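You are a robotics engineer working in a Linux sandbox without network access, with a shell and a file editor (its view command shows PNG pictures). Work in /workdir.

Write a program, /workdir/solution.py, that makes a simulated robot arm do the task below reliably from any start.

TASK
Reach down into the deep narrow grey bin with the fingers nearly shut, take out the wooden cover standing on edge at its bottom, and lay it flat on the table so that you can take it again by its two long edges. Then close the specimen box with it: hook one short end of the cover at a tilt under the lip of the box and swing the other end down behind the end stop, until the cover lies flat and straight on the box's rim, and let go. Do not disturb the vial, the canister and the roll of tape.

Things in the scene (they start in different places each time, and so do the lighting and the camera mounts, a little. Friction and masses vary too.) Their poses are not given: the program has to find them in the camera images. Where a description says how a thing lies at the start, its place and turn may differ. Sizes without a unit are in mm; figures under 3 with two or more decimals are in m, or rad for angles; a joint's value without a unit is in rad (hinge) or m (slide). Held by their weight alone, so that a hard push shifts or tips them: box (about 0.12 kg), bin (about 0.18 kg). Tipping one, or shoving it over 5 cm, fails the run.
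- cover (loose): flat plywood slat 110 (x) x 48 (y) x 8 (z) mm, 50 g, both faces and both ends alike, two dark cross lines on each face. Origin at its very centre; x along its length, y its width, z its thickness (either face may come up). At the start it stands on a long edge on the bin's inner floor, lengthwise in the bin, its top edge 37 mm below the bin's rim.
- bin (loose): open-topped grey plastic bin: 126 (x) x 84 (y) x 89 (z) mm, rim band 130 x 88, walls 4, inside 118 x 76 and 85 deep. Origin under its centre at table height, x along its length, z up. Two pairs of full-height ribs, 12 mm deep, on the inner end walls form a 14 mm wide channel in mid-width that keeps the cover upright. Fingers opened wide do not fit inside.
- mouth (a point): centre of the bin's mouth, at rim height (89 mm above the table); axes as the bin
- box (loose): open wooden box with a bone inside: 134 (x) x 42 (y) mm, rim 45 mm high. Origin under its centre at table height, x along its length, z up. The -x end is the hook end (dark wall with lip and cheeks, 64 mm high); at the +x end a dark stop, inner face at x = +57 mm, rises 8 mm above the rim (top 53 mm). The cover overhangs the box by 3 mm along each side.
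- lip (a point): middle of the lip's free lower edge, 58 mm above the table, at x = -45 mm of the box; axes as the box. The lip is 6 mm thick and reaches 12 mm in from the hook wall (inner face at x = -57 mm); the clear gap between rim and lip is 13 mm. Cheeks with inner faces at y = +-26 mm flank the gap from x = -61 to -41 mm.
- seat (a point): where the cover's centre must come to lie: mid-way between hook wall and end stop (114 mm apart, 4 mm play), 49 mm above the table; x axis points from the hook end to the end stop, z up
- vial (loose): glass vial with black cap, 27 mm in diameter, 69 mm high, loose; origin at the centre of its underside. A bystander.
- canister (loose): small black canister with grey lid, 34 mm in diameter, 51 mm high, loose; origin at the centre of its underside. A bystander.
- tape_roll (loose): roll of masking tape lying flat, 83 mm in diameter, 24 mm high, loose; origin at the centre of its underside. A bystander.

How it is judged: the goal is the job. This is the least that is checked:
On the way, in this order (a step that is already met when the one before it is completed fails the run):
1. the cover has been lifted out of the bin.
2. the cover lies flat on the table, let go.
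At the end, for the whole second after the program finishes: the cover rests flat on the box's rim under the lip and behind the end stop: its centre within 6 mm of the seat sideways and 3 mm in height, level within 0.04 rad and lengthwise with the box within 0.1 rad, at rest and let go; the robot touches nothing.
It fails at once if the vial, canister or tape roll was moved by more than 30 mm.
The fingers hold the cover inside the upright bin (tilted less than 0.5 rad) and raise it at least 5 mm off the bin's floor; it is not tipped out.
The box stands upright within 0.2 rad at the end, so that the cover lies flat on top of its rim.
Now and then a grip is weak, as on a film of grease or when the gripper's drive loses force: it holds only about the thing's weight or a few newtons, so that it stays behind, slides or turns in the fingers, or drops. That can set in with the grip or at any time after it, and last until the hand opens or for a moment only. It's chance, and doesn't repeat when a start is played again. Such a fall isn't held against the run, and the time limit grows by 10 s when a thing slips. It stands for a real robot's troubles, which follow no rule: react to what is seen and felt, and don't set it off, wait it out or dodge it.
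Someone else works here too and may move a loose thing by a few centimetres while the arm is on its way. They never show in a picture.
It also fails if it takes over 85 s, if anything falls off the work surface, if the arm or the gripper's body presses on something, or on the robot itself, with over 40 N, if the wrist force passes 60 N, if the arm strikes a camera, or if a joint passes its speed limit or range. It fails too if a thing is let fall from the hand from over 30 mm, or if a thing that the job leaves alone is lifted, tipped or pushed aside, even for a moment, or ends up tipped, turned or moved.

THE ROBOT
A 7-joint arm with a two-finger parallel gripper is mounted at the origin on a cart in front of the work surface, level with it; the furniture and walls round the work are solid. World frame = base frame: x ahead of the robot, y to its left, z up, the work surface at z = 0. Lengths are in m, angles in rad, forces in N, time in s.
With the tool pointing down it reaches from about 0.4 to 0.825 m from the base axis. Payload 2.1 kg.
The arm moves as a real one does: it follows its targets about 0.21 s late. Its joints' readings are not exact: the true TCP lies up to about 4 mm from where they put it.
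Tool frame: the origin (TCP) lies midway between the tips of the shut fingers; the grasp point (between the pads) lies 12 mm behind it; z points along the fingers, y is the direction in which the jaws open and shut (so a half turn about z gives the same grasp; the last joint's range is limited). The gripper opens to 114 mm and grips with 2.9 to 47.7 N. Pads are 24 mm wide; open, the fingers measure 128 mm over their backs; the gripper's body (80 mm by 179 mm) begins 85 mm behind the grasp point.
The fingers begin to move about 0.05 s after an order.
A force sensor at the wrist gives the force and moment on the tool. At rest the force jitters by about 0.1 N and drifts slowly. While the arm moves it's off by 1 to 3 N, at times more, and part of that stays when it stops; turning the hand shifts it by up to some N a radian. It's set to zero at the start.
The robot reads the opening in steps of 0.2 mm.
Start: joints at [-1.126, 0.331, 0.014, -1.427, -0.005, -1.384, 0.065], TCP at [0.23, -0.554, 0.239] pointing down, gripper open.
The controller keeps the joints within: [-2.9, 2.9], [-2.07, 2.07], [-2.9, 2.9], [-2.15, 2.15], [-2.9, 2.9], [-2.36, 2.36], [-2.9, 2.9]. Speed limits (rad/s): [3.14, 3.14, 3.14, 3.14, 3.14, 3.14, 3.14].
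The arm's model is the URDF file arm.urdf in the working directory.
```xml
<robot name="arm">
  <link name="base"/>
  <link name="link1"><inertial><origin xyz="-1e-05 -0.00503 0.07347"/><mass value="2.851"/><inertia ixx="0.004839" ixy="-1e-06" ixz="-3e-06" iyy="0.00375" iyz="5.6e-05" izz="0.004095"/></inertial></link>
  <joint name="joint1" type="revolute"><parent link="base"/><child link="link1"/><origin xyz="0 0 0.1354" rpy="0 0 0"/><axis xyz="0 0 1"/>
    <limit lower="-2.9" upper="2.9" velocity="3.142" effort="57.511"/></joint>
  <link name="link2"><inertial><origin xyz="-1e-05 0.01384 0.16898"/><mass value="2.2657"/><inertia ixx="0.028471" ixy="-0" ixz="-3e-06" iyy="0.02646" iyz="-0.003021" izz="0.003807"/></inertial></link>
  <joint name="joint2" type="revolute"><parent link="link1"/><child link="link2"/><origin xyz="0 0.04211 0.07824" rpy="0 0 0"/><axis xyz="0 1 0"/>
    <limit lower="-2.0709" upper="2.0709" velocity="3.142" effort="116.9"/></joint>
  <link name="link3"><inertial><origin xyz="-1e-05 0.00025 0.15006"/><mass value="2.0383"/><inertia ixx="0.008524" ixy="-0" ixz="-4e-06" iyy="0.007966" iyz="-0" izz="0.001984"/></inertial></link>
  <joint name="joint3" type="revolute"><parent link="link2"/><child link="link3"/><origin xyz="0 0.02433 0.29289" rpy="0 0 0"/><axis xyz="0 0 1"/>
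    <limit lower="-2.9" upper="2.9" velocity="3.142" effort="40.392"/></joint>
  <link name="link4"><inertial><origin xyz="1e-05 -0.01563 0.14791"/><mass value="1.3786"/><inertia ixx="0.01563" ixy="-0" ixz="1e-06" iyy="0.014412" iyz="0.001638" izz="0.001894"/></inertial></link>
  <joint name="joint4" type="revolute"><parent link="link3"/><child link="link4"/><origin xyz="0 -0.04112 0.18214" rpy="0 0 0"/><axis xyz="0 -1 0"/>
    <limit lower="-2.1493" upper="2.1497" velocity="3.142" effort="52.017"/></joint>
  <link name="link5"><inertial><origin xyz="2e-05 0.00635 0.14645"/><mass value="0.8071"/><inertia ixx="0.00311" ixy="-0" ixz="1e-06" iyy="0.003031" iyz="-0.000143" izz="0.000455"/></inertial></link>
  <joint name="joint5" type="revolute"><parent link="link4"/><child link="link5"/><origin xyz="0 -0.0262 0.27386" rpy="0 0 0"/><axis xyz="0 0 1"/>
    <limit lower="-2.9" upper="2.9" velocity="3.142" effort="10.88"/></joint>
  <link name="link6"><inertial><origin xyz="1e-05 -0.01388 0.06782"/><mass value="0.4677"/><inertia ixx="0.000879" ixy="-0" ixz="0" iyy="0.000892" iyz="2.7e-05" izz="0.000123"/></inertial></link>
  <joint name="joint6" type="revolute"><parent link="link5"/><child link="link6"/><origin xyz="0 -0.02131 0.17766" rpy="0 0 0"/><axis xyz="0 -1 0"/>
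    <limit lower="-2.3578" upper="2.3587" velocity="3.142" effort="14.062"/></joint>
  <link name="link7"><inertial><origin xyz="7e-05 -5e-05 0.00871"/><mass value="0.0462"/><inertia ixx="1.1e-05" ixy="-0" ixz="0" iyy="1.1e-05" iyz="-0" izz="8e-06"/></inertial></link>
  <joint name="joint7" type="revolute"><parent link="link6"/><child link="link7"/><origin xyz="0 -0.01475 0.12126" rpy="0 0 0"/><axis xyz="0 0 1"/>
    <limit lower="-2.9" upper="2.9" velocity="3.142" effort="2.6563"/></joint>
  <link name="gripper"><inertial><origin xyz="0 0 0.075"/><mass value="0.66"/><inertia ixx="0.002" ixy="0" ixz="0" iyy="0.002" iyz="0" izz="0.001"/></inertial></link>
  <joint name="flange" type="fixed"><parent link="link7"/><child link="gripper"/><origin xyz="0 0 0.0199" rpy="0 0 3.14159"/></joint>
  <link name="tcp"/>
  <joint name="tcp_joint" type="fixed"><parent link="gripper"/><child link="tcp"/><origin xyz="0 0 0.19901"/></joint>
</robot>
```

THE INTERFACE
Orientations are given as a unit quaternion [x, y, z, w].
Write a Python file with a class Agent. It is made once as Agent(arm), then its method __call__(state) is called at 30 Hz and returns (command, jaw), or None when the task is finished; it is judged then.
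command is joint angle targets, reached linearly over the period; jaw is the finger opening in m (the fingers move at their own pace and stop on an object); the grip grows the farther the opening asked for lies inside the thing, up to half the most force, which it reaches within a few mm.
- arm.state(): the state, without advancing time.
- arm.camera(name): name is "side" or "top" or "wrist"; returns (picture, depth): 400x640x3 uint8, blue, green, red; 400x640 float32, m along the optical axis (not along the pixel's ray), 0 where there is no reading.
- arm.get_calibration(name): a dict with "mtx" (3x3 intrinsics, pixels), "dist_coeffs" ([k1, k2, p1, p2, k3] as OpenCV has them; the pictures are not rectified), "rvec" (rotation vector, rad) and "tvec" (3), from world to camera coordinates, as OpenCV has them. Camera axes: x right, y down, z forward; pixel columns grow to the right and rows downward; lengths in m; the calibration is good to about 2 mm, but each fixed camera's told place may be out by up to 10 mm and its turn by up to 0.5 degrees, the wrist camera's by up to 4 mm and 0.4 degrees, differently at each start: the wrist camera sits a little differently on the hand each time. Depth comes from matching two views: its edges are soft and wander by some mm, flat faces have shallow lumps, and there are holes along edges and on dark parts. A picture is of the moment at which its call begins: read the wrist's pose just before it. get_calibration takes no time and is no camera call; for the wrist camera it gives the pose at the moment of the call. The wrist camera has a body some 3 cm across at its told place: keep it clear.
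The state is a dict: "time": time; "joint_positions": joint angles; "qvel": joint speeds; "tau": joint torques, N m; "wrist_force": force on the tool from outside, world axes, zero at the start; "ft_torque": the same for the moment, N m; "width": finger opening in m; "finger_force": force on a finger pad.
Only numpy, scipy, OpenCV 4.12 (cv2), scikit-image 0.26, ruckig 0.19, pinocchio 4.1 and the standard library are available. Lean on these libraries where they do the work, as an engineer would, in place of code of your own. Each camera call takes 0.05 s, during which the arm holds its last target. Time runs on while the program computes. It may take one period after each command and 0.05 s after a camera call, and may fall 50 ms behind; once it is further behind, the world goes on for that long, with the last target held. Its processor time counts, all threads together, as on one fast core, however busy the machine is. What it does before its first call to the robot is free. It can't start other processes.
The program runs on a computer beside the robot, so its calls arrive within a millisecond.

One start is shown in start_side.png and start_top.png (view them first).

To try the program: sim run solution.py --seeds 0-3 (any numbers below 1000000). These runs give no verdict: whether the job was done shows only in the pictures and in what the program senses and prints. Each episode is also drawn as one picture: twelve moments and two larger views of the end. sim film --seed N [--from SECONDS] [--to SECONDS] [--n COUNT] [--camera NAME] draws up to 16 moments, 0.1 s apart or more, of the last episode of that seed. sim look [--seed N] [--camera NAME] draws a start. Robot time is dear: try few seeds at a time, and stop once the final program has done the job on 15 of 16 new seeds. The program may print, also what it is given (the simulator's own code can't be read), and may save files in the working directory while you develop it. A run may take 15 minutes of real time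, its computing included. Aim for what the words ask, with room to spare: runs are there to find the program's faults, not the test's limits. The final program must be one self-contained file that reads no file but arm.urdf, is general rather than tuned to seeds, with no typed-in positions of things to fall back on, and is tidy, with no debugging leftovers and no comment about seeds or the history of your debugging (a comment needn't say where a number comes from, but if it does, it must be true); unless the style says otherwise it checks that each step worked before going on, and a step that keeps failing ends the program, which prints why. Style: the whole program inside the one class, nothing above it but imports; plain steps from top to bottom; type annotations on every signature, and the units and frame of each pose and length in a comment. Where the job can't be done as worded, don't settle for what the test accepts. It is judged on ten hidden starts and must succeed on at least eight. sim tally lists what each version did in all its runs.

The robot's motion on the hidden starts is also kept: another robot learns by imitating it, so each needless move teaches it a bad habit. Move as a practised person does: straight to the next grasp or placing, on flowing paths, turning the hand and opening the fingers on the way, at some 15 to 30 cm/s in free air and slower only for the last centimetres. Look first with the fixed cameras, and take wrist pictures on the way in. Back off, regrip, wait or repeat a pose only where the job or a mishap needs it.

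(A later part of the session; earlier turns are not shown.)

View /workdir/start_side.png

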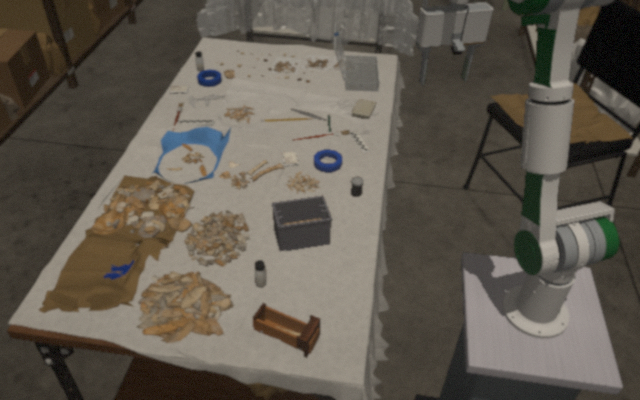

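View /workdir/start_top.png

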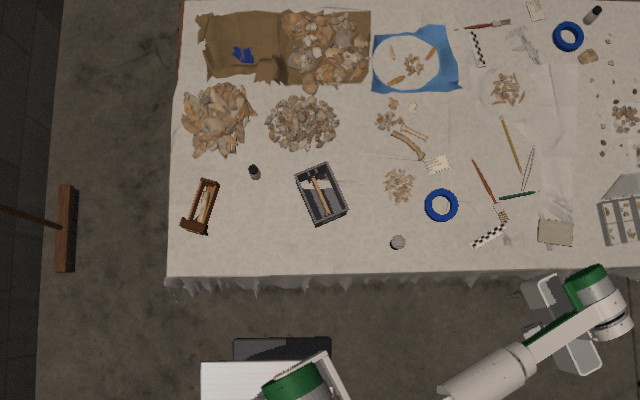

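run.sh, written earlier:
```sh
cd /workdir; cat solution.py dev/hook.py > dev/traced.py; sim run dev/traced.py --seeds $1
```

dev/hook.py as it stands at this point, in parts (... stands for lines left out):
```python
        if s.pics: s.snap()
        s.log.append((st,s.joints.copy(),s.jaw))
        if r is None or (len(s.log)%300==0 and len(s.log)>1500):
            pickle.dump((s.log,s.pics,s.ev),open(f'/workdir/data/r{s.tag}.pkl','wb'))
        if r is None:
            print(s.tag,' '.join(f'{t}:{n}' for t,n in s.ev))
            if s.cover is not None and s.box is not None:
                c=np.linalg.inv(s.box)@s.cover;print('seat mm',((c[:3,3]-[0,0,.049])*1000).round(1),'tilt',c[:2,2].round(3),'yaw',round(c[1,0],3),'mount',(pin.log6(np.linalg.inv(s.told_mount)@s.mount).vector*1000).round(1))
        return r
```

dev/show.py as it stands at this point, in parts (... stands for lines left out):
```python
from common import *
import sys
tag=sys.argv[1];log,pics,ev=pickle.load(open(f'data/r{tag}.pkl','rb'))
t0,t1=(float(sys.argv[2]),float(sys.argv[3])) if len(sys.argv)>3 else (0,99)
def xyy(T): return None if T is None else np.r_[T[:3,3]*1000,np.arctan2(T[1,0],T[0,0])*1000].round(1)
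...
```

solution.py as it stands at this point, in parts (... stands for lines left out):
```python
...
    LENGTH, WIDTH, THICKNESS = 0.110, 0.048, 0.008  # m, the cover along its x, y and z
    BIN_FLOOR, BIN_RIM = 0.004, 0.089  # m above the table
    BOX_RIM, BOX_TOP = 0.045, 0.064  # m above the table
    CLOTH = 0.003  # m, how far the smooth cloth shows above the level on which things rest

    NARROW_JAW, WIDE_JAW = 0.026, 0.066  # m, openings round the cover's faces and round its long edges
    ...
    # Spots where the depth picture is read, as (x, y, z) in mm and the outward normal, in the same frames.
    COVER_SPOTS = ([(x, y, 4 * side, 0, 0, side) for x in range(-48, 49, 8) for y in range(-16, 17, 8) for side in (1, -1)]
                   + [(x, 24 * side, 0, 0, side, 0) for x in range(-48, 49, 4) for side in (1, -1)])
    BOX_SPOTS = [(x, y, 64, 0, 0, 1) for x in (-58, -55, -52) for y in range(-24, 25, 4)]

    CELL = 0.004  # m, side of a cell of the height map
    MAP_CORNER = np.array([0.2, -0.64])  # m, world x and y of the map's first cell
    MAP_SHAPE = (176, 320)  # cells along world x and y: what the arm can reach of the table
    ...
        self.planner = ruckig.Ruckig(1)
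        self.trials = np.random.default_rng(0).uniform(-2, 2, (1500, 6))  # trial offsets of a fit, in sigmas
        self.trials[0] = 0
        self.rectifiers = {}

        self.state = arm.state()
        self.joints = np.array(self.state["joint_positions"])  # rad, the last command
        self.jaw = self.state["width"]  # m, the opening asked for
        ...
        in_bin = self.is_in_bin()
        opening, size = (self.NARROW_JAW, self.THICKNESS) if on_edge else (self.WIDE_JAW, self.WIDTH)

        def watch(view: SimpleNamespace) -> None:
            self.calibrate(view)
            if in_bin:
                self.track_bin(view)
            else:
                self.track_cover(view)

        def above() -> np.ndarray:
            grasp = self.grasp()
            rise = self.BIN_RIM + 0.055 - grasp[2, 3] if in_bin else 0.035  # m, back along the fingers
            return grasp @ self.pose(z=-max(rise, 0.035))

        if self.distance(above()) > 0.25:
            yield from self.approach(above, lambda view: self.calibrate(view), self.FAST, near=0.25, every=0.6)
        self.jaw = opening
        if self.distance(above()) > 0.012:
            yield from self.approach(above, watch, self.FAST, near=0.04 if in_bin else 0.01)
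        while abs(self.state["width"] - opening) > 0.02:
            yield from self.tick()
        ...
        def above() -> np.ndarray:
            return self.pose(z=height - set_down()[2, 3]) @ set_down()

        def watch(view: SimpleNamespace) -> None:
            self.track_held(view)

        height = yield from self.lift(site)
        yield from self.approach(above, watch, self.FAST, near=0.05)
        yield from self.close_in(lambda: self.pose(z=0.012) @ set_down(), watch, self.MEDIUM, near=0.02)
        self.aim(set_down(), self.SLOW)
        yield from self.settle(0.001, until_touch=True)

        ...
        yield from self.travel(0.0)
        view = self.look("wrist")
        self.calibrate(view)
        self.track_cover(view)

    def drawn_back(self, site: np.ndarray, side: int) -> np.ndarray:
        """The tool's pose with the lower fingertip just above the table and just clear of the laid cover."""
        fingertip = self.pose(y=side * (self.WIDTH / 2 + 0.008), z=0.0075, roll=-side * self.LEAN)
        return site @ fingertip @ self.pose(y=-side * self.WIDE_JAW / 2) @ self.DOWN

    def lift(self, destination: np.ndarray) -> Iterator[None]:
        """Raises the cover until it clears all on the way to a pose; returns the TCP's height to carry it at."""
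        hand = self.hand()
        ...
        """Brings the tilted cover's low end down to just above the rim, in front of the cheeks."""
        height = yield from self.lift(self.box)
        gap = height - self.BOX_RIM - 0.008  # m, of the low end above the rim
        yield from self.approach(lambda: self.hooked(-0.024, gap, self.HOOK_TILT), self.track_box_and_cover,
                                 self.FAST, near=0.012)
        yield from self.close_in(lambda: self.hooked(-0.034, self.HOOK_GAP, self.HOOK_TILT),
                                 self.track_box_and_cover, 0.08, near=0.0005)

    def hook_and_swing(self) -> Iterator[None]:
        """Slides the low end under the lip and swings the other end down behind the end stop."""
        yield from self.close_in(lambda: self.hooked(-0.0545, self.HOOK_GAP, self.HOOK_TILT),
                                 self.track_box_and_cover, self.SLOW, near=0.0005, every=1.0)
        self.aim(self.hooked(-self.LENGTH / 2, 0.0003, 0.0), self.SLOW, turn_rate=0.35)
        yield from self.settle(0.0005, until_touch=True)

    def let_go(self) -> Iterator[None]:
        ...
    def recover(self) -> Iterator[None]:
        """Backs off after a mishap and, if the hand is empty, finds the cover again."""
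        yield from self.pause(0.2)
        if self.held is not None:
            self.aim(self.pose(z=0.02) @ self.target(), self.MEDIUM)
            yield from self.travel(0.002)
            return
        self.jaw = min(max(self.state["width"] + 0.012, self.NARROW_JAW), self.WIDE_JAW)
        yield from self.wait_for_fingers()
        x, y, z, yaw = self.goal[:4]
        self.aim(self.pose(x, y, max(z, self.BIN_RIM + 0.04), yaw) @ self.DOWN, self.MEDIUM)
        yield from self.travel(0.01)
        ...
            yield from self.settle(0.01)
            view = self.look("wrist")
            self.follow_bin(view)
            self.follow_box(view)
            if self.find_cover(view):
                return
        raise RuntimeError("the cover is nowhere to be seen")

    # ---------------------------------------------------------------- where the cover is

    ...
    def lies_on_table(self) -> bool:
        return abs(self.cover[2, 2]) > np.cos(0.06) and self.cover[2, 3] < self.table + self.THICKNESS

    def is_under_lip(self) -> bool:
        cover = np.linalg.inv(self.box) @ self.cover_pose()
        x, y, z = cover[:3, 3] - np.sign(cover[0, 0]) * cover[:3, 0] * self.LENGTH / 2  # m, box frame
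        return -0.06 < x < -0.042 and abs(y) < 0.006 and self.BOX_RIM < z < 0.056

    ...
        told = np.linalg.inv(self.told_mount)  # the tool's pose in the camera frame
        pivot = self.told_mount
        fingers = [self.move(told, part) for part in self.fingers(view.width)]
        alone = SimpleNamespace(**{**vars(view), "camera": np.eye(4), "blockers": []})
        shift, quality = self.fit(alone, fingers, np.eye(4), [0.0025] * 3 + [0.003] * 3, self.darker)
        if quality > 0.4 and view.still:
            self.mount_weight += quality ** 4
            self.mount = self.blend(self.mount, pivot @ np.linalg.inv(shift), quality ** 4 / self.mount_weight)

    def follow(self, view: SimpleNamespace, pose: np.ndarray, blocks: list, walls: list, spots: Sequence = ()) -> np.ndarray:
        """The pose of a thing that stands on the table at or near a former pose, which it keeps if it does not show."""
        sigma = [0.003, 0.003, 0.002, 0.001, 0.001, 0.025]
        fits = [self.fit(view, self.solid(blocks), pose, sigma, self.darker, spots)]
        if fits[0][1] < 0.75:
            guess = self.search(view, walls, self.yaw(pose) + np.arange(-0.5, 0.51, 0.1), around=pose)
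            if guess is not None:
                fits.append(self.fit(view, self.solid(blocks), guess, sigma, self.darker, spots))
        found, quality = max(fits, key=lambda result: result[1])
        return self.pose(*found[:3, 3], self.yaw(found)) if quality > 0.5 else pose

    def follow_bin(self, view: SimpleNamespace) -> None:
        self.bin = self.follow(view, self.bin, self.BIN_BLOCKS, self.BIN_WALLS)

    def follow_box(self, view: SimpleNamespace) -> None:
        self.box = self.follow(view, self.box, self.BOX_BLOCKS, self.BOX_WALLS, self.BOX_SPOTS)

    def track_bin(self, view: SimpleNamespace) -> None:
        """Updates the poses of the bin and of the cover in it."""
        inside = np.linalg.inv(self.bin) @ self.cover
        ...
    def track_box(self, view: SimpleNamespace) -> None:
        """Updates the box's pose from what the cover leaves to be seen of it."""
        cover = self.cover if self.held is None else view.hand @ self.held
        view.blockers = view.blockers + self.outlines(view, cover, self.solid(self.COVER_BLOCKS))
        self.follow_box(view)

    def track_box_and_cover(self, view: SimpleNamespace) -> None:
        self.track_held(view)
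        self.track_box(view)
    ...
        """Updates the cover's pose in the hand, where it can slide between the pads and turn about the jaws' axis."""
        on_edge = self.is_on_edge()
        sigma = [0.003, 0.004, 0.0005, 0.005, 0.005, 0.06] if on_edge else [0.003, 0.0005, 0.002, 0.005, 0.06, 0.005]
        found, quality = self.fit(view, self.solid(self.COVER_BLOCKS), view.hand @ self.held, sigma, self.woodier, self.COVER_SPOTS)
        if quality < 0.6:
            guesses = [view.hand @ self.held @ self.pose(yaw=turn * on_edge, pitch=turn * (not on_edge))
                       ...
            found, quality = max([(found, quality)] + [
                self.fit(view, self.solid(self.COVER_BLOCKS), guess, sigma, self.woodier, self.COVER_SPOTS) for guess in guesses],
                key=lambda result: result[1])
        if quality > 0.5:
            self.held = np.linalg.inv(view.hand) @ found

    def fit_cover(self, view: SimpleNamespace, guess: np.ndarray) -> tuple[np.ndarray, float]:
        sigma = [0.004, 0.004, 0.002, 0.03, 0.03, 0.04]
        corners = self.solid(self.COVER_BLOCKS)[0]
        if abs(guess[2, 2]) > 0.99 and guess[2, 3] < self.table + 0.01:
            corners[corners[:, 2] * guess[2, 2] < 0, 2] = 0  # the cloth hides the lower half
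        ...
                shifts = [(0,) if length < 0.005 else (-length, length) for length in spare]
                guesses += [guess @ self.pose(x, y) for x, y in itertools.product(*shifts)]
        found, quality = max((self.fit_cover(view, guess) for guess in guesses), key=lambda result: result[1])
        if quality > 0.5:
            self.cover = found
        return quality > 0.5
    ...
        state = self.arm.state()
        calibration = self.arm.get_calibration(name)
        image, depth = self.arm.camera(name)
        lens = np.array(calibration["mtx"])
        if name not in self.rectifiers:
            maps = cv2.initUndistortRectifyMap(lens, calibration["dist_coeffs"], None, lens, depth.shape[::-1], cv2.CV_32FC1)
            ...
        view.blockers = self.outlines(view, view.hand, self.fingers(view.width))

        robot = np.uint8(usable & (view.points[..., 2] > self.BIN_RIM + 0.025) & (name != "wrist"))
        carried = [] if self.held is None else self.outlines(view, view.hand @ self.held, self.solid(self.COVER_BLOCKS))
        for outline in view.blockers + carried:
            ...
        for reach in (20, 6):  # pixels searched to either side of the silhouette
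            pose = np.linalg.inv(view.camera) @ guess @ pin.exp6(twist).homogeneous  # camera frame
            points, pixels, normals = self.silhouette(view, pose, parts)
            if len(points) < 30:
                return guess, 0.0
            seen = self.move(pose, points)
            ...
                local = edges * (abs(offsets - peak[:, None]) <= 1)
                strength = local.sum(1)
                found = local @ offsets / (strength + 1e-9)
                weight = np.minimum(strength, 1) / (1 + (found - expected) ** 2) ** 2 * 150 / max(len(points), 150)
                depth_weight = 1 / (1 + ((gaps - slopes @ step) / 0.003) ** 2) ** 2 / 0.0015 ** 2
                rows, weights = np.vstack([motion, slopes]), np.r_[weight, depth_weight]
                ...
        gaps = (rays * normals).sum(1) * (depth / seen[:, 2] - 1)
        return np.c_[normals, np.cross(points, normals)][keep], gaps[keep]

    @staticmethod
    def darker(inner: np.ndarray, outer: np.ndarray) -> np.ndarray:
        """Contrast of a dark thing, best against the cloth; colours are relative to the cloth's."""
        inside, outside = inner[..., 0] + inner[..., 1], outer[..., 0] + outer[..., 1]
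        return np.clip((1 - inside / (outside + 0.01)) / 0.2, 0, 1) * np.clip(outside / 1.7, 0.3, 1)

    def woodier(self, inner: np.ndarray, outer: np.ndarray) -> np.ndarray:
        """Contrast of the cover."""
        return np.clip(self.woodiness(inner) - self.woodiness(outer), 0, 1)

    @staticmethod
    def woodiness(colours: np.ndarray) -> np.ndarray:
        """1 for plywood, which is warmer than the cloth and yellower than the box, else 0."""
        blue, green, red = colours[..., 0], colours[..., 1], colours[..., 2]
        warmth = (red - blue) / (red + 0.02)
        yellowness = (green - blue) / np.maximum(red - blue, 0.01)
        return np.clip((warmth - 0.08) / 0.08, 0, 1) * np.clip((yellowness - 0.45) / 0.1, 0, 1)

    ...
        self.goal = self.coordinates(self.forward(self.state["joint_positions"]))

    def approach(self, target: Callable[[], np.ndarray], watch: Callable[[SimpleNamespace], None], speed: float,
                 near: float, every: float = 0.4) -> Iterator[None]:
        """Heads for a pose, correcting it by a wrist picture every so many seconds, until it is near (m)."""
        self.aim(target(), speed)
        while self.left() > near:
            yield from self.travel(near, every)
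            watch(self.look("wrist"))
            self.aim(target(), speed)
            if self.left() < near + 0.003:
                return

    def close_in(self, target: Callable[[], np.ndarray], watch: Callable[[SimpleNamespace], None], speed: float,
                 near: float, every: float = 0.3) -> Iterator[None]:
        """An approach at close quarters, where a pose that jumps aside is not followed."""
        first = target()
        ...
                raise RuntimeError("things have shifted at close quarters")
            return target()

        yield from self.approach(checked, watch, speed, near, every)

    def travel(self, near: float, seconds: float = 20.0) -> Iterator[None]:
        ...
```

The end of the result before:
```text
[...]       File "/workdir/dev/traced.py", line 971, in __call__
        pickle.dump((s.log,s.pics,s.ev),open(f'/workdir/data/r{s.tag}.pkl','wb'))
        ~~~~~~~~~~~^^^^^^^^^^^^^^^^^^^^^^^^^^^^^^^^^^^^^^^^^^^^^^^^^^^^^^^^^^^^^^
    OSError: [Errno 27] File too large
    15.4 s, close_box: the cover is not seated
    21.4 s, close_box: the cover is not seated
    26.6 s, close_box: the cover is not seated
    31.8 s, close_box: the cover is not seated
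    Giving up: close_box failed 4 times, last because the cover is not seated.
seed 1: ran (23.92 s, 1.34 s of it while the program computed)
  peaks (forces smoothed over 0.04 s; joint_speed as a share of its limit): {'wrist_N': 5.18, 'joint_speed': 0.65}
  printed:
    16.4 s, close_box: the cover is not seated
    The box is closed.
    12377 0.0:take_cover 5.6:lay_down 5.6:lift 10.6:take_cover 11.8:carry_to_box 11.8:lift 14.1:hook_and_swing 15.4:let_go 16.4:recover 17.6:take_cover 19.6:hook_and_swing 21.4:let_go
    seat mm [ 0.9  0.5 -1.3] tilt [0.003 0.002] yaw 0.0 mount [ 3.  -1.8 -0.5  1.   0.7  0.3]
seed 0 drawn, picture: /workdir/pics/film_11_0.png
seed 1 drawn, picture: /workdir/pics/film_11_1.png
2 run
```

```bash
cd /workdir; ls -la data; python3 dev/show.py 12377
```

View /workdir/pics/a.png

View /workdir/pics/film_11_0.png

```text
total 231432
drwxr-xr-x 2 agent agent     4096 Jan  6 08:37 .
drwxr-xr-x 5 agent agent     4096 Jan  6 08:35 ..
-rw-r--r-- 1 agent agent      256 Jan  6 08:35 X0.npy
-rw-r--r-- 1 agent agent 52480957 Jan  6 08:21 ex.pkl
-rw-r--r-- 1 agent agent      264 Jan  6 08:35 fx.npy
-rw-r--r-- 1 agent agent  7170306 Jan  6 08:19 g0_927.pkl
-rw-r--r-- 1 agent agent  7170306 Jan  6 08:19 g1_920.pkl
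-rw-r--r-- 1 agent agent  7170306 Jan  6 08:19 g2_925.pkl
-rw-r--r-- 1 agent agent  7170306 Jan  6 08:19 g3_926.pkl
-rw-r--r-- 1 agent agent  7170306 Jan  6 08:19 g4_958.pkl
-rw-r--r-- 1 agent agent  7170306 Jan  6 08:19 g5_961.pkl
-rw-r--r-- 1 agent agent  7170306 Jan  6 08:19 g6_963.pkl
-rw-r--r-- 1 agent agent  7170306 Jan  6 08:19 g7_967.pkl
-rw-r--r-- 1 agent agent 59998753 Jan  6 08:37 r12377.pkl
-rw-r--r-- 1 agent agent 67108864 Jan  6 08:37 r33801.pkl
0 0.00 t  tcp [ 232. -552.  234.] tab 0.0 [] bin [ 520.  208.    0. 3100.] box [ 468.  -140.     0.   358.4] cov [ 520.  208.   28. 3100.] [0. 1.]
1 1.02 w take_cove tcp [ 251. -504.  227.] tab 1.3 [(4, 0.53)] bin [ 520.  208.    0. 3100.] box [ 468.  -140.     0.   358.4] cov [ 520.  208.   28. 3100.] [0. 1.]
2 1.75 w take_cove tcp [ 309. -352.  210.] tab 1.1 [(4, 0.67)] bin [ 520.  208.    0. 3100.] box [ 468.  -140.     0.   358.4] cov [ 520.  208.   28. 3100.] [0. 1.]
3 2.40 w take_cove tcp [ 367. -199.  192.] tab -1.7 [(4, 0.66)] bin [ 520.  208.    0. 3100.] box [ 468.  -140.     0.   358.4] cov [ 520.  208.   28. 3100.] [0. 1.]
4 2.92 w take_cove tcp [411. -77. 177.] tab -2.9 [(4, 0.71)] bin [ 520.  208.    0. 3100.] box [ 468.  -140.     0.   358.4] cov [ 520.  208.   28. 3100.] [0. 1.]
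5 3.37 w take_cove tcp [449.  26. 165.] tab -3.1 [(4, 0.65), (2, 0.22), (2, 0.58)] bin [ 519.2  195.3   -2.5 3071.7] box [ 468.  -140.     0.   358.4] cov [ 519.2  195.3   25.5 3071.7] [0. 1.]
6 3.85 w take_cove tcp [486. 117. 154.] tab -2.9 [(4, 0.7), (2, 0.64), (2, 0.67)] bin [ 519.8  193.9   -2.1 3070. ] box [ 468.  -140.     0.   358.4] cov [ 519.8  193.9   25.9 3070. ] [0. 1.]
7 4.26 w take_cove tcp [514. 179. 142.] tab -3.6 [(4, 0.5), (2, 0.76)] bin [ 519.5  193.7   -2.9 3069. ] box [ 468.  -140.     0.   358.4] cov [ 519.5  193.7   25.1 3069. ] [0. 1.]
8 4.61 w take_cove tcp [521. 194. 106.] tab -3.7 [(4, 0.43), (2, 0.83)] bin [ 519.5  193.7   -2.5 3069. ] box [ 468.  -140.     0.   358.4] cov [ 519.5  193.7   25.5 3069. ] [0. 1.]
9 4.83 w take_cove tcp [521. 194.  76.] tab -3.3 [(4, 0.41), (2, 0.82)] bin [ 519.1  193.8   -2.7 3069.8] box [ 468.  -140.     0.   358.4] cov [ 519.1  193.8   25.3 3069.8] [0. 1.]
10 5.64 t lay_down tcp [519. 194.  28.] tab -3.3 [] bin [ 519.1  193.8   -2.7 3069.8] box [ 468.  -140.     0.   358.4] held [-0.1  0.   2.4] 0.0
11 6.76 w lift tcp [518. 186. 136.] tab -4.0 [(1, 0.99)] bin  box [ 468.  -140.     0.   358.4] held [-3.1 -0.1  2.2] -0.016
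12 7.21 w lift tcp [518. 106. 140.] tab -3.7 [(1, 0.99)] bin  box [ 468.  -140.     0.   358.4] held [-3.2 -0.1  2.6] -0.016
13 7.29 w lift tcp [519.  84. 140.] tab -3.7 [(1, 0.99)] bin  box [ 468.  -140.     0.   358.4] held [-3.2 -0.1  2.3] -0.021
14 7.64 w lift tcp [519.  29. 137.] tab -3.7 [(1, 1.0)] bin  box [ 468.  -140.     0.   358.4] held [-3.2 -0.1  2.3] -0.023
15 7.99 w lift tcp [520.   8. 102.] tab -3.4 [(1, 1.0)] bin  box [ 468.  -140.     0.   358.4] held [-3.2 -0.   2.4] -0.019
16 8.18 w lift tcp [521.   8.  78.] tab -3.3 [(1, 1.0)] bin  box [ 468.  -140.     0.   358.4] held [-3.3 -0.   2.6] -0.017
17 10.62 w lift tcp [524.  -2.  34.] tab -3.0 [(4, 0.9), (1, 1.0)] bin  box [ 468.  -140.     0.   358.4] cov [524.7  -4.5   1.6 666.5] [0. 0.]
18 10.97 w take_cove tcp [524.  -5.  34.] tab -3.3 [(4, 0.87), (1, 1.0)] bin  box [ 468.  -140.     0.   358.4] cov [524.7  -4.5   1.2 666. ] [0. 0.]
19 12.72 w lift tcp [522. -15.  88.] tab -3.8 [(1, 1.0), (6, 1.0)] bin  box [ 462.7 -149.1    1.6  373.5] held [-0.3 -0.2 -2.6] 0.004
20 13.07 w lift tcp [507. -80.  97.] tab -4.0 [(1, 0.84), (6, 1.0)] bin  box [ 461.9 -150.     0.1  367.3] held [-0.3 -0.2 -2.7] 0.004
21 13.43 w lift tcp [ 491. -137.   95.] tab -4.1 [(1, 0.99), (6, 0.0), (6, 0.0)] bin  box [ 461.9 -150.     0.1  367.3] held [-0.3 -0.2 -2.6] 0.002
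22 13.85 w lift tcp [ 486. -140.   74.] tab -3.9 [(1, 1.0), (6, 0.0), (6, 0.0)] bin  box [ 461.9 -150.     0.1  367.3] held [-0.3 -0.2 -2.6] -0.001
23 14.11 w lift tcp [ 482. -143.   61.] tab -3.8 [(1, 1.0), (6, 0.0), (6, 0.0)] bin  box [ 461.9 -150.     0.1  367.3] held [-0.3 -0.2 -2.6] 0.001
24 14.78 w hook_and_ tcp [ 469. -147.   55.] tab -3.8 [(1, 0.99), (6, 1.0)] bin  box [ 461.6 -150.1   -2.3  362.6] held [-0.5 -0.2 -2.6] -0.002
25 16.40 w let_go tcp [ 460. -151.  104.] tab -3.9 [(1, 0.82), (6, 1.0)] bin  box [ 458.9 -152.9   -2.4  357.2] cov [ 460.8 -151.5   50.1  365.9] [0.065 0.01 ]
26 17.58 w recover tcp [ 460. -151.  142.] tab -4.1 [(2, 0.0), (6, 0.55), (6, 0.57), (1, 0.0), (1, 0.82), (1, 0.08), (1, 0.2)] bin  box [ 457.7 -150.8   -2.8  402.5] cov [ 460.7 -151.8   49.8  366.6] [0.068 0.002]
27 18.23 w take_cove tcp [ 464. -150.  140.] tab -4.1 [(4, 0.79), (1, 0.81)] bin  box [ 457.7 -150.8   -2.8  402.5] cov [ 460.6 -151.8   49.8  367. ] [0.068 0.009]
28 18.38 w take_cove tcp [ 462. -150.  121.] tab -4.0 [(4, 0.82), (1, 0.84)] bin  box [ 457.7 -150.8   -2.8  402.5] cov [ 460.7 -151.7   49.9  365.9] [ 0.071 -0.005]
29 18.73 w take_cove tcp [ 460. -153.   85.] tab -3.9 [(4, 0.88), (1, 0.83)] bin  box [ 457.7 -150.8   -2.8  402.5] cov [ 460.9 -151.4   50.1  365. ] [0.064 0.003]
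30 20.03 w hook_and_ tcp [ 460. -150.   49.] tab -3.8 [(1, 0.81), (6, 1.0)] bin  box [ 459.2 -152.5   -2.2  361.1] held [ 0.5 -0.3 -2.6] 0.007
31 20.35 w hook_and_ tcp [ 457. -150.   52.] tab -3.9 [(1, 0.69), (6, 1.0)] bin  box [ 459.4 -152.2   -1.8  360.6] held [ 0.1 -0.3 -2.7] 0.001
32 22.37 w let_go tcp [ 460. -153.  101.] tab -3.9 [(1, 0.82), (6, 1.0)] bin  box [ 458.5 -153.    -1.7  361.5] cov [ 459.2 -152.3   45.9  361.9] [-0.003 -0.002]
```

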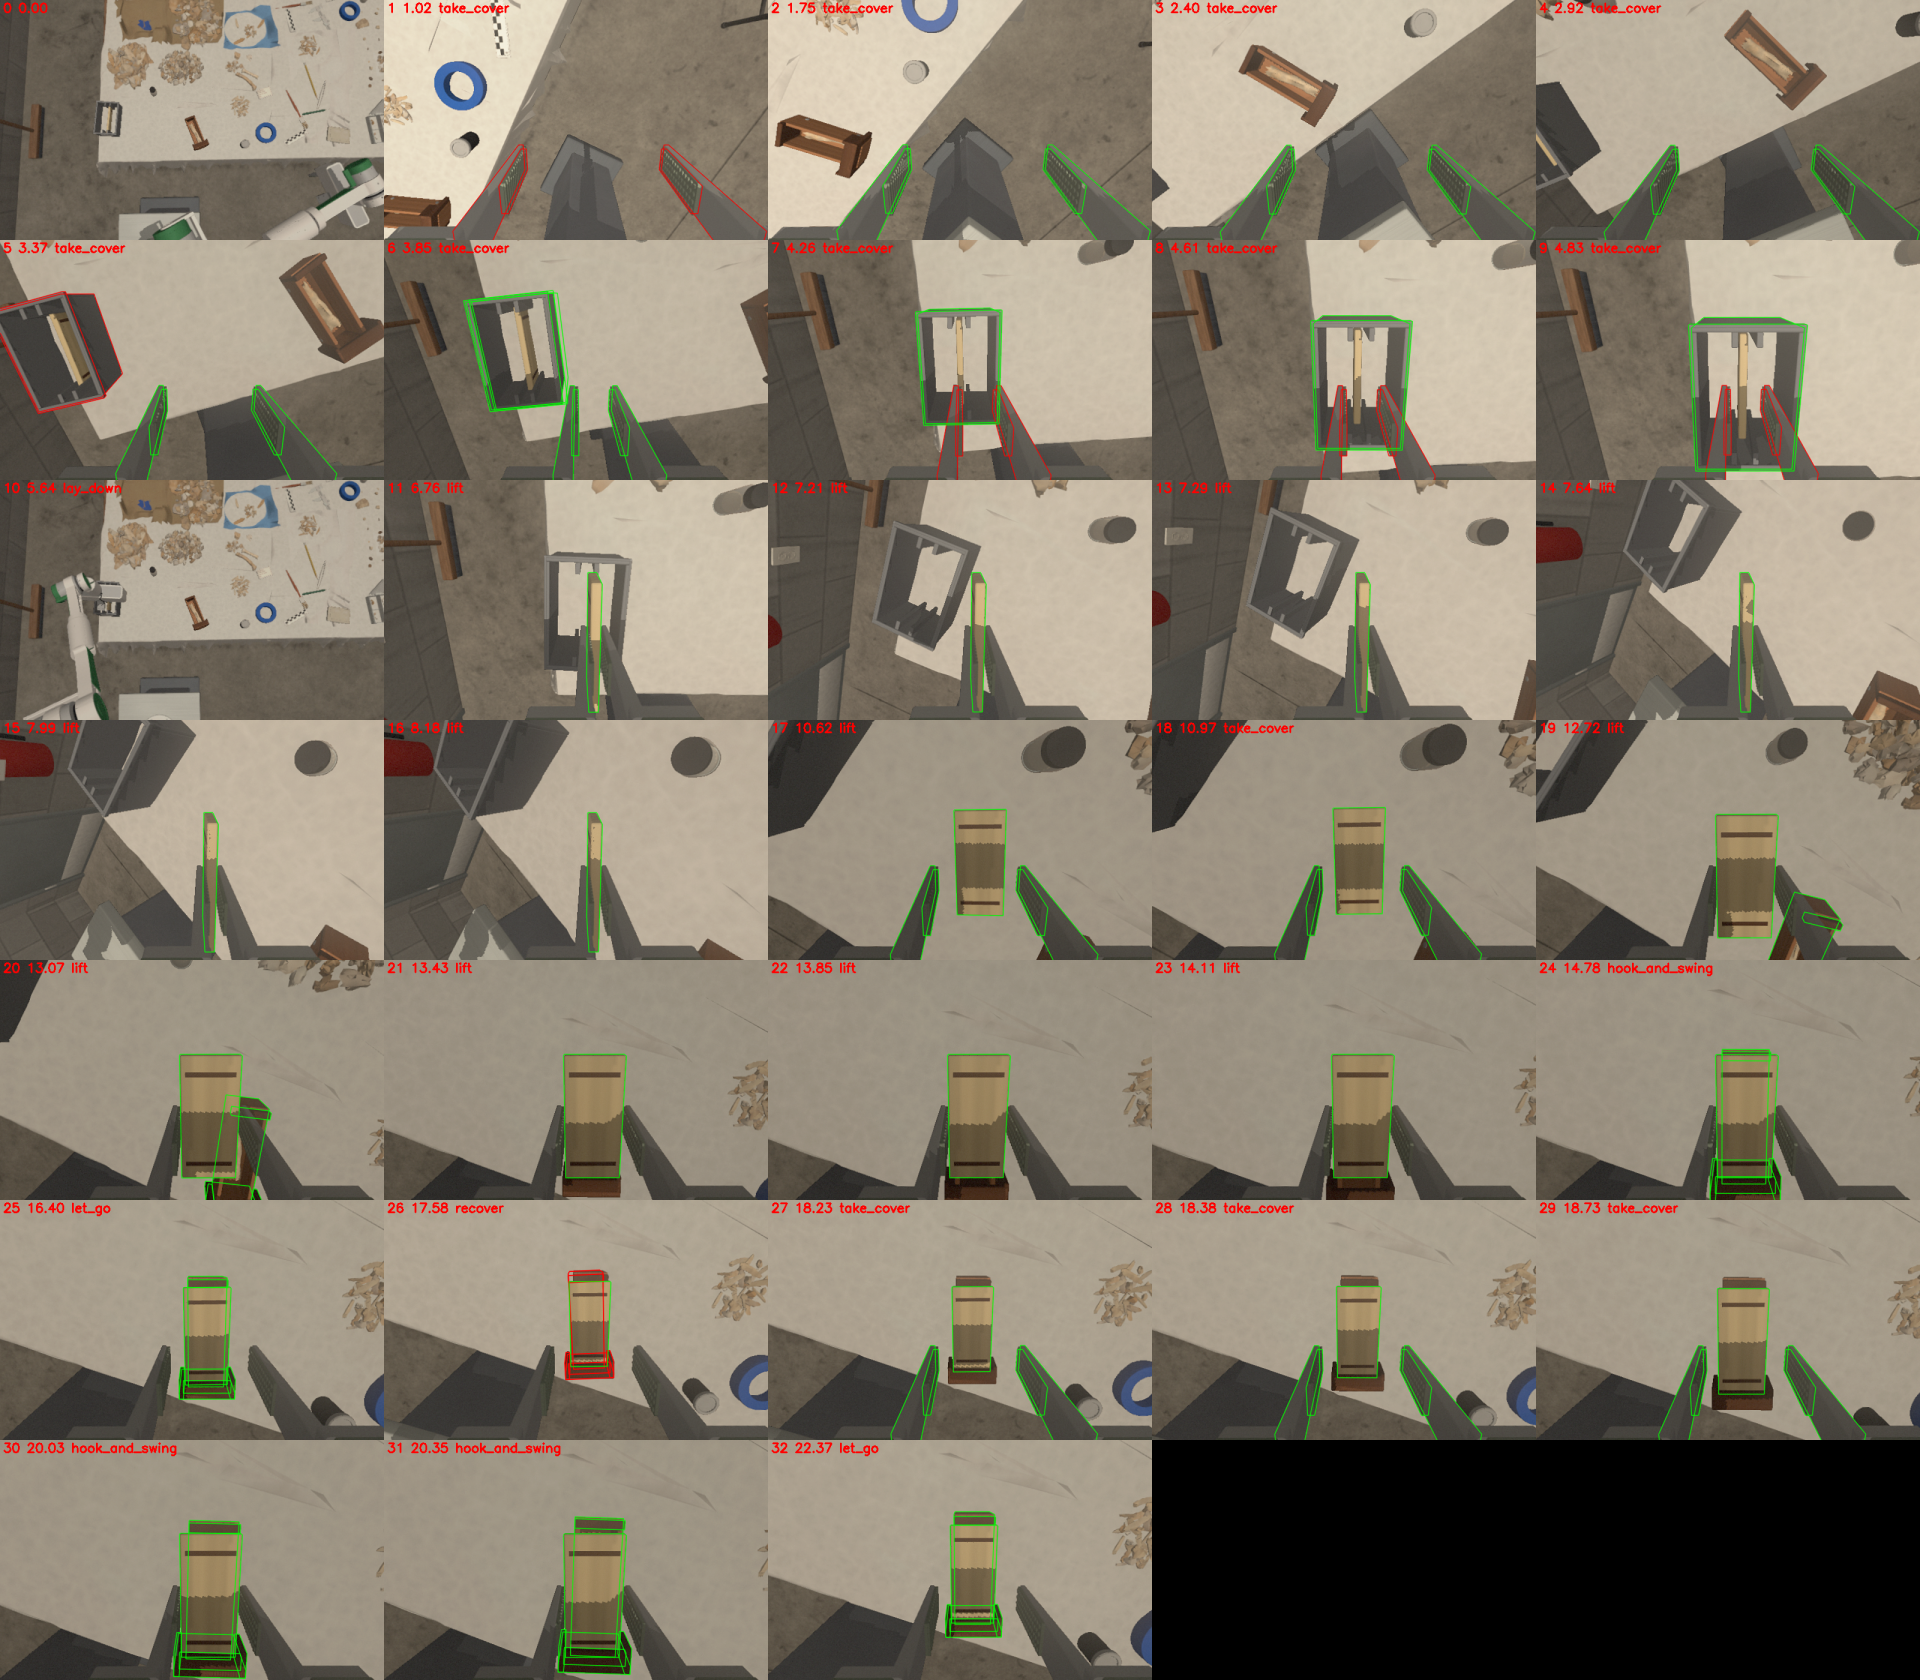

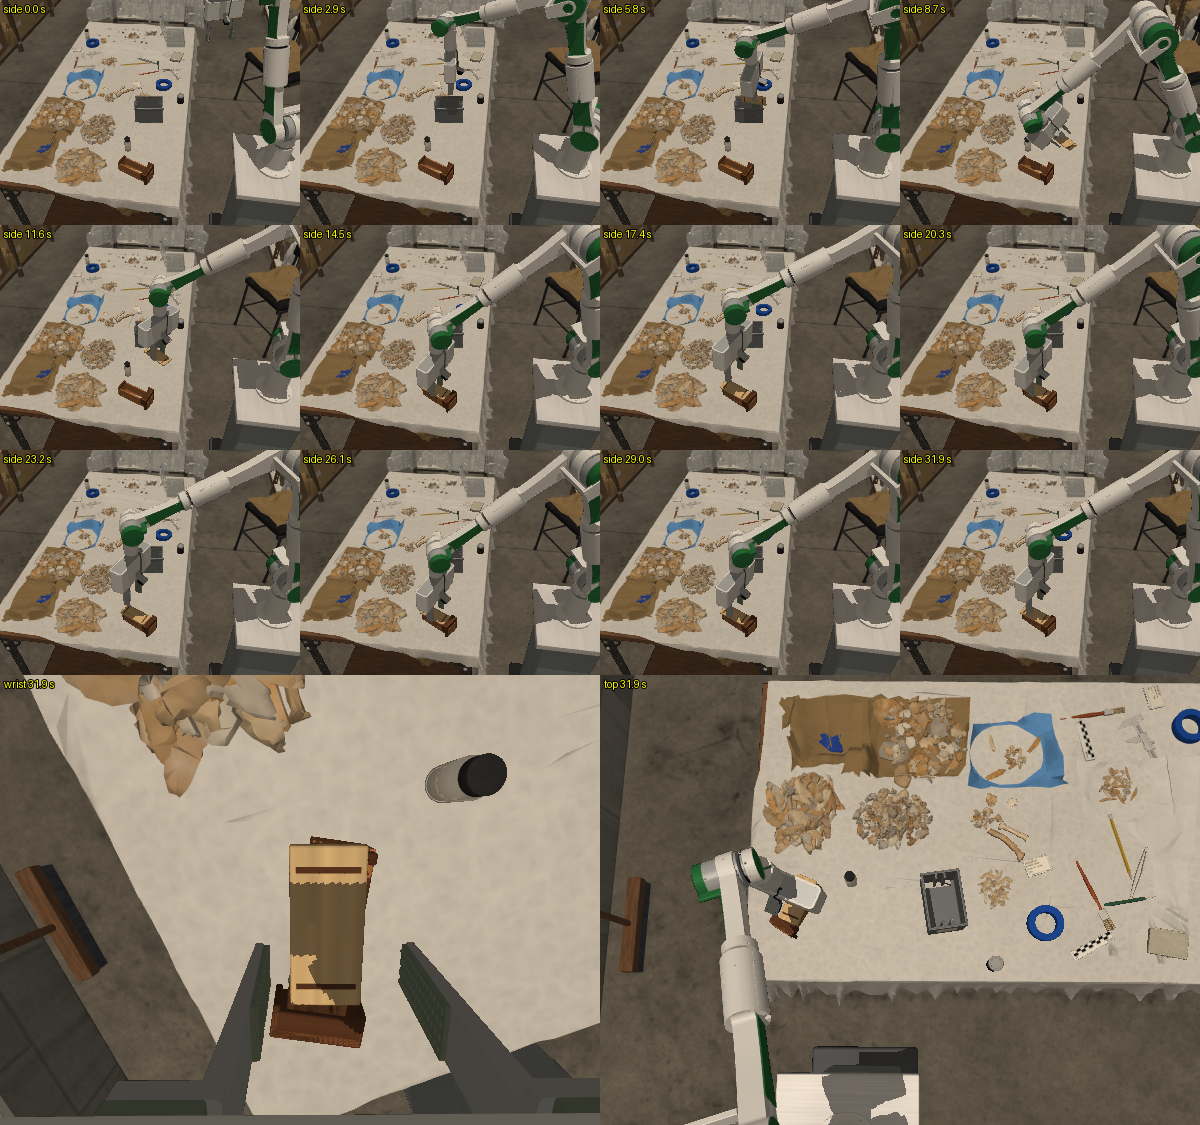

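```bash
cd /workdir; rm data/r33801.pkl; cat > dev/ed.py <<'E'
class Ed:
    def __init__(s): s.s=open('/workdir/solution.py').read()
    def R(s,a,b):
        assert s.s.count(a)>=1,a
        s.s=s.s.replace(a,b)
    def B(s,a,b,new):
        i=s.s.index(a);j=s.s.index(b,i);s.s=s.s[:i]+new+s.s[j:]
    def save(s): open('/workdir/solution.py','w').write(s.s)
E
cat > dev/p2.py <<'E'
from ed import Ed
e=Ed();R=e.R
R("CLOTH = 0.003 ","CLOTH = 0.0023 ")
R("""    BOX_SPOTS = [(x, y, 64, 0, 0, 1) for x in (-58, -55, -52) for y in range(-24, 25, 4)]
""","""    BOX_SPOTS = ([(x, y, 64, 0, 0, 1) for x in (-58, -55, -52) for y in range(-24, 25, 4)]
                 + [(61, y, 53, 0, 0, 1) for y in range(-16, 17, 2)])
""")
e.B("    def follow(self","    def follow_bin",'''    def follow(self, view: SimpleNamespace, pose: np.ndarray, blocks: list, walls: list, spots: Sequence = ()) -> np.ndarray:
        """The pose of a thing that stands on the table at or near a former pose, which it keeps if it does not show."""
        parts = self.solid(blocks)
        if len(self.silhouette(view, np.linalg.inv(view.camera) @ pose, parts)[0]) < self.FEWEST_POINTS:
            return pose
        found, quality = self.fit(view, parts, pose, [0.001, 0.001, 0.0007, 0.001, 0.001, 0.008], self.darker, spots)
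        if quality < 0.8:
            loose = [0.003, 0.003, 0.0015, 0.001, 0.001, 0.025]
            guesses = [self.pose(*pose[:2, 3], self.table, self.yaw(pose)),
                       self.search(view, walls, self.yaw(pose) + np.arange(-0.5, 0.51, 0.1), around=pose)]
            for guess in guesses:
                other = (None, 0.0) if guess is None else self.fit(view, parts, guess, loose, self.darker, spots)
                if other[1] > quality + 0.03:
                    found, quality = other
        return self.pose(*found[:3, 3], self.yaw(found)) if quality > 0.55 else pose

''')
R("if len(points) < 30:","if len(points) < self.FEWEST_POINTS:")
R("    CELL = 0.004","    FEWEST_POINTS = 25  # of a silhouette, for a fit to be tried\n\n    CELL = 0.004")
R("* 150 / max(len(points), 150)","* 60 / max(len(points), 150)")
R("""            else:
                self.track_cover(view)

""","""            else:
                self.track_cover(view)
            self.track_box(view)

        def glance(view: SimpleNamespace) -> None:
            self.calibrate(view)
            self.track_box(view)

""")
R("lambda view: self.calibrate(view), self.FAST, near=0.25, every=0.6)","glance, self.FAST, near=0.25, every=0.7)")
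R("""        def watch(view: SimpleNamespace) -> None:
            self.track_held(view)

        height = yield from self.lift(site)
        yield from self.approach(above, watch, self.FAST, near=0.05)
        yield from self.close_in(lambda: self.pose(z=0.012) @ set_down(), watch, self.MEDIUM, near=0.02)
""","""        height = yield from self.lift(site)
        yield from self.approach(above, self.track_box_and_cover, self.FAST, near=0.05)
        yield from self.close_in(lambda: self.pose(z=0.008) @ set_down(), self.track_box_and_cover, self.MEDIUM, near=0.02)
""")
R("""        self.calibrate(view)
        self.track_cover(view)

""","""        self.calibrate(view)
        self.track_cover(view)
        self.track_box(view)

""")
R("""        yield from self.approach(lambda: self.hooked(-0.024, gap, self.HOOK_TILT), self.track_box_and_cover,
                                 self.FAST, near=0.012)
        yield from self.close_in(lambda: self.hooked(-0.034, self.HOOK_GAP, self.HOOK_TILT),
                                 self.track_box_and_cover, 0.08, near=0.0005)
""","""        yield from self.approach(lambda: self.hooked(-0.028, gap, self.HOOK_TILT), self.track_box_and_cover,
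                                 self.FAST, near=0.012, every=0.3)
        yield from self.close_in(lambda: self.hooked(-0.034, self.HOOK_GAP, self.HOOK_TILT),
                                 self.track_box_and_cover, 0.08, near=0.0005)
""")
e.B("        yield from self.close_in(lambda: self.hooked(-0.0545","        yield from self.settle(0.0005",'''        self.aim(self.hooked(-0.0545, self.HOOK_GAP, self.HOOK_TILT), self.SLOW)
        yield from self.travel(0.0005)
        yield from self.close_in(lambda: self.hooked(-self.LENGTH / 2, 0.0003, 0.0), self.track_box_and_cover,
                                 self.SLOW, near=0.0045, turn_rate=0.25)
        if not self.is_under_lip():
            raise RuntimeError("the cover's end is not under the lip")
''')
R("""                 near: float, every: float = 0.4) -> Iterator[None]:""","""                 near: float, every: float = 0.4, turn_rate: float = 1.2) -> Iterator[None]:""")
e.B("        self.aim(target(), speed)\n        while self.left()","    def close_in",'''        self.aim(target(), speed, turn_rate)
        while True:
            yield from self.travel(near, every)
            if self.state["time"] > self.looked + 0.2:
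                watch(self.look("wrist"))
                self.aim(target(), speed, turn_rate)
            if self.left() < near + 0.003:
                return

''')
R("near: float, every: float = 0.3) ->","near: float, turn_rate: float = 1.2) ->")
R("self.approach(checked, watch, speed, near, every)","self.approach(checked, watch, speed, near, 0.3, turn_rate)")
R("        self.rectifiers = {}\n","        self.rectifiers = {}\n        self.looked = 0.0  # s, when the last picture was taken\n")
R("        lens = np.array(calibration","        self.looked = state[\"time\"]\n        lens = np.array(calibration")
e.B("        if self.held is not None:\n            self.aim(self.pose(z=0.02)","        self.jaw = min(",'''        if self.held is not None:
            if not self.is_under_lip():
                self.aim(self.pose(z=0.04) @ self.target(), self.MEDIUM)
                yield from self.settle(0.005)
            self.track_box_and_cover(self.look("wrist"))
            return
''')
R("""            self.follow_box(view)
            if self.find_cover(view):
                return
""","""            if self.find_cover(view):
                self.track_box(view)
                return
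""")
R("""    def follow_box(self, view: SimpleNamespace) -> None:
        self.box = self.follow(view, self.box, self.BOX_BLOCKS, self.BOX_WALLS, self.BOX_SPOTS)

""","")
R("""        view.blockers = view.blockers + self.outlines(view, cover, self.solid(self.COVER_BLOCKS))
        self.follow_box(view)
""","""        hidden = [] if cover[2, 3] < self.BOX_RIM else self.outlines(view, cover, self.solid([(-45, 45, -24, 24, -4, 4)]
                                                                     if self.is_under_lip() else self.COVER_BLOCKS))
        self.box = self.follow(self.hiding(view, hidden), self.box, self.BOX_BLOCKS, self.BOX_WALLS, self.BOX_SPOTS)
""".replace("""self.solid([(-45, 45, -24, 24, -4, 4)]
                                                                     if self.is_under_lip() else self.COVER_BLOCKS))""","self.solid(self.COVER_BLOCKS))"))
R("""        alone = SimpleNamespace(**{**vars(view), "camera": np.eye(4), "blockers": []})""","""        alone = SimpleNamespace(**{**vars(view), "camera": np.eye(4), "blockers": []})""")
e.B("        found, quality = self.fit(view, self.solid(self.COVER_BLOCKS), view.hand @ self.held","        if quality > 0.5:\n            self.held",'''        found, quality = self.fit_cover(view, view.hand @ self.held, sigma)
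        if quality < 0.6:
            guesses = [view.hand @ self.held @ self.pose(yaw=turn * on_edge, pitch=turn * (not on_edge))
                       for turn in (-0.6, -0.4, -0.2, 0.2, 0.4, 0.6)]
            found, quality = max([(found, quality)] + [self.fit_cover(view, guess, sigma) for guess in guesses],
                                 key=lambda result: result[1])
''')
R("""    def fit_cover(self, view: SimpleNamespace, guess: np.ndarray) -> tuple[np.ndarray, float]:
        sigma = [0.004, 0.004, 0.002, 0.03, 0.03, 0.04]
""","""    def fit_cover(self, view: SimpleNamespace, guess: np.ndarray,
                  sigma: Sequence[float] = (0.004, 0.004, 0.002, 0.03, 0.03, 0.04)) -> tuple[np.ndarray, float]:
        \"\"\"Fits the cover from a guess, leaving out what the cloth or the lip would hide of it there.\"\"\"
        if self.is_under_lip(guess):
            view = self.hiding(view, self.outlines(view, self.box, self.solid(self.BOX_BLOCKS[2:3])))
""")
R("""    def is_under_lip(self) -> bool:
        cover = np.linalg.inv(self.box) @ self.cover_pose()
""","""    def is_under_lip(self, cover: np.ndarray | None = None) -> bool:
        cover = np.linalg.inv(self.box) @ (self.cover_pose() if cover is None else cover)
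""")
R("""    @staticmethod
    def within(""","""    @staticmethod
    def hiding(view: SimpleNamespace, outlines: list[np.ndarray]) -> SimpleNamespace:
        \"\"\"A view in which more polygons (pixels) count as hidden.\"\"\"
        return SimpleNamespace(**{**vars(view), "blockers": view.blockers + outlines})

    @staticmethod
    def within(""")
e.save()
E
python3 dev/p2.py
python3 - <<'E'
s=open('/workdir/dev/hook.py').read()
s=s.replace("""            pickle.dump((s.log,s.pics,s.ev),open(f'/workdir/data/r{s.tag}.pkl','wb'))""","""            pass""")
s=s.replace("""        if r is None:
            print(s.tag""","""        if r is None:
            for k in range(0,len(s.pics),25): pickle.dump(s.pics[k:k+25],open(f'/workdir/data/r{s.tag}_{k:03d}.pkl','wb'))
            pickle.dump((s.log,len(s.pics),s.ev),open(f'/workdir/data/r{s.tag}.pkl','wb'))
            print(s.tag""")
open('/workdir/dev/hook.py','w').write(s)
s=open('/workdir/dev/show.py').read().replace("pickle.load(open(f'data/r{tag}.pkl','rb'))","load(tag)");open('/workdir/dev/show.py','w').write(s)
open('/workdir/dev/common.py','a').write('''
def load(tag):
    log,n,ev=pickle.load(open(f'/workdir/data/r{tag}.pkl','rb'))
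    return log,sum((pickle.load(open(f'/workdir/data/r{tag}_{k:03d}.pkl','rb')) for k in range(0,n,25)),[]),ev
''')
E
df -h /workdir | tail -1; bash dev/run.sh 0-2
```

```text
/dev/vda        252G  2.3G   79G   3% /
seed 0: ran (17.35 s, 1.13 s of it while the program computed)
  peaks (forces smoothed over 0.04 s; joint_speed as a share of its limit): {'wrist_N': 1.71, 'joint_speed': 0.62}
  printed:
    The box is closed.
    33801 0.0:take_cover 4.3:lay_down 4.3:lift 9.1:take_cover 10.7:carry_to_box 10.7:lift 13.3:hook_and_swing 15.0:let_go
    seat mm [-0.6 -0.  -0.4] tilt [-0.     0.007] yaw 0.003 mount [-0.9 -2.4 -0.7  0.5  1.   0.7]
seed 1: ran (18.1 s, 0.55 s of it while the program computed)
  peaks (forces smoothed over 0.04 s; joint_speed as a share of its limit): {'wrist_N': 2.15, 'joint_speed': 0.65}
  printed:
    The box is closed.
    12377 0.0:take_cover 5.5:lay_down 5.5:lift 10.4:take_cover 11.7:carry_to_box 11.7:lift 13.7:hook_and_swing 15.8:let_go
    seat mm [ 1.   0.7 -0.4] tilt [ 0.008 -0.006] yaw 0.001 mount [ 3.  -1.8 -0.7  0.8  0.6 -0. ]
seed 2: ran (16.87 s, 0.7 s of it while the program computed)
  peaks (forces smoothed over 0.04 s; joint_speed as a share of its limit): {'wrist_N': 1.67, 'joint_speed': 0.67}; upsets: ['box was moved 19 mm at 6.3 s']
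  printed:
    The box is closed.
    85368 0.0:take_cover 3.9:lay_down 3.9:lift 9.4:take_cover 10.6:carry_to_box 10.6:lift 12.8:hook_and_swing 14.6:let_go
    seat mm [-0.1 -0.2  0.1] tilt [ 0.001 -0.005] yaw 0.002 mount [ 0.2 -3.  -1.8  0.5 -1.2 -0.7]
seed 0 drawn, picture: /workdir/pics/film_14_0.png
seed 1 drawn, picture: /workdir/pics/film_14_1.png
seed 2 drawn, picture: /workdir/pics/film_14_2.png
3 run
```

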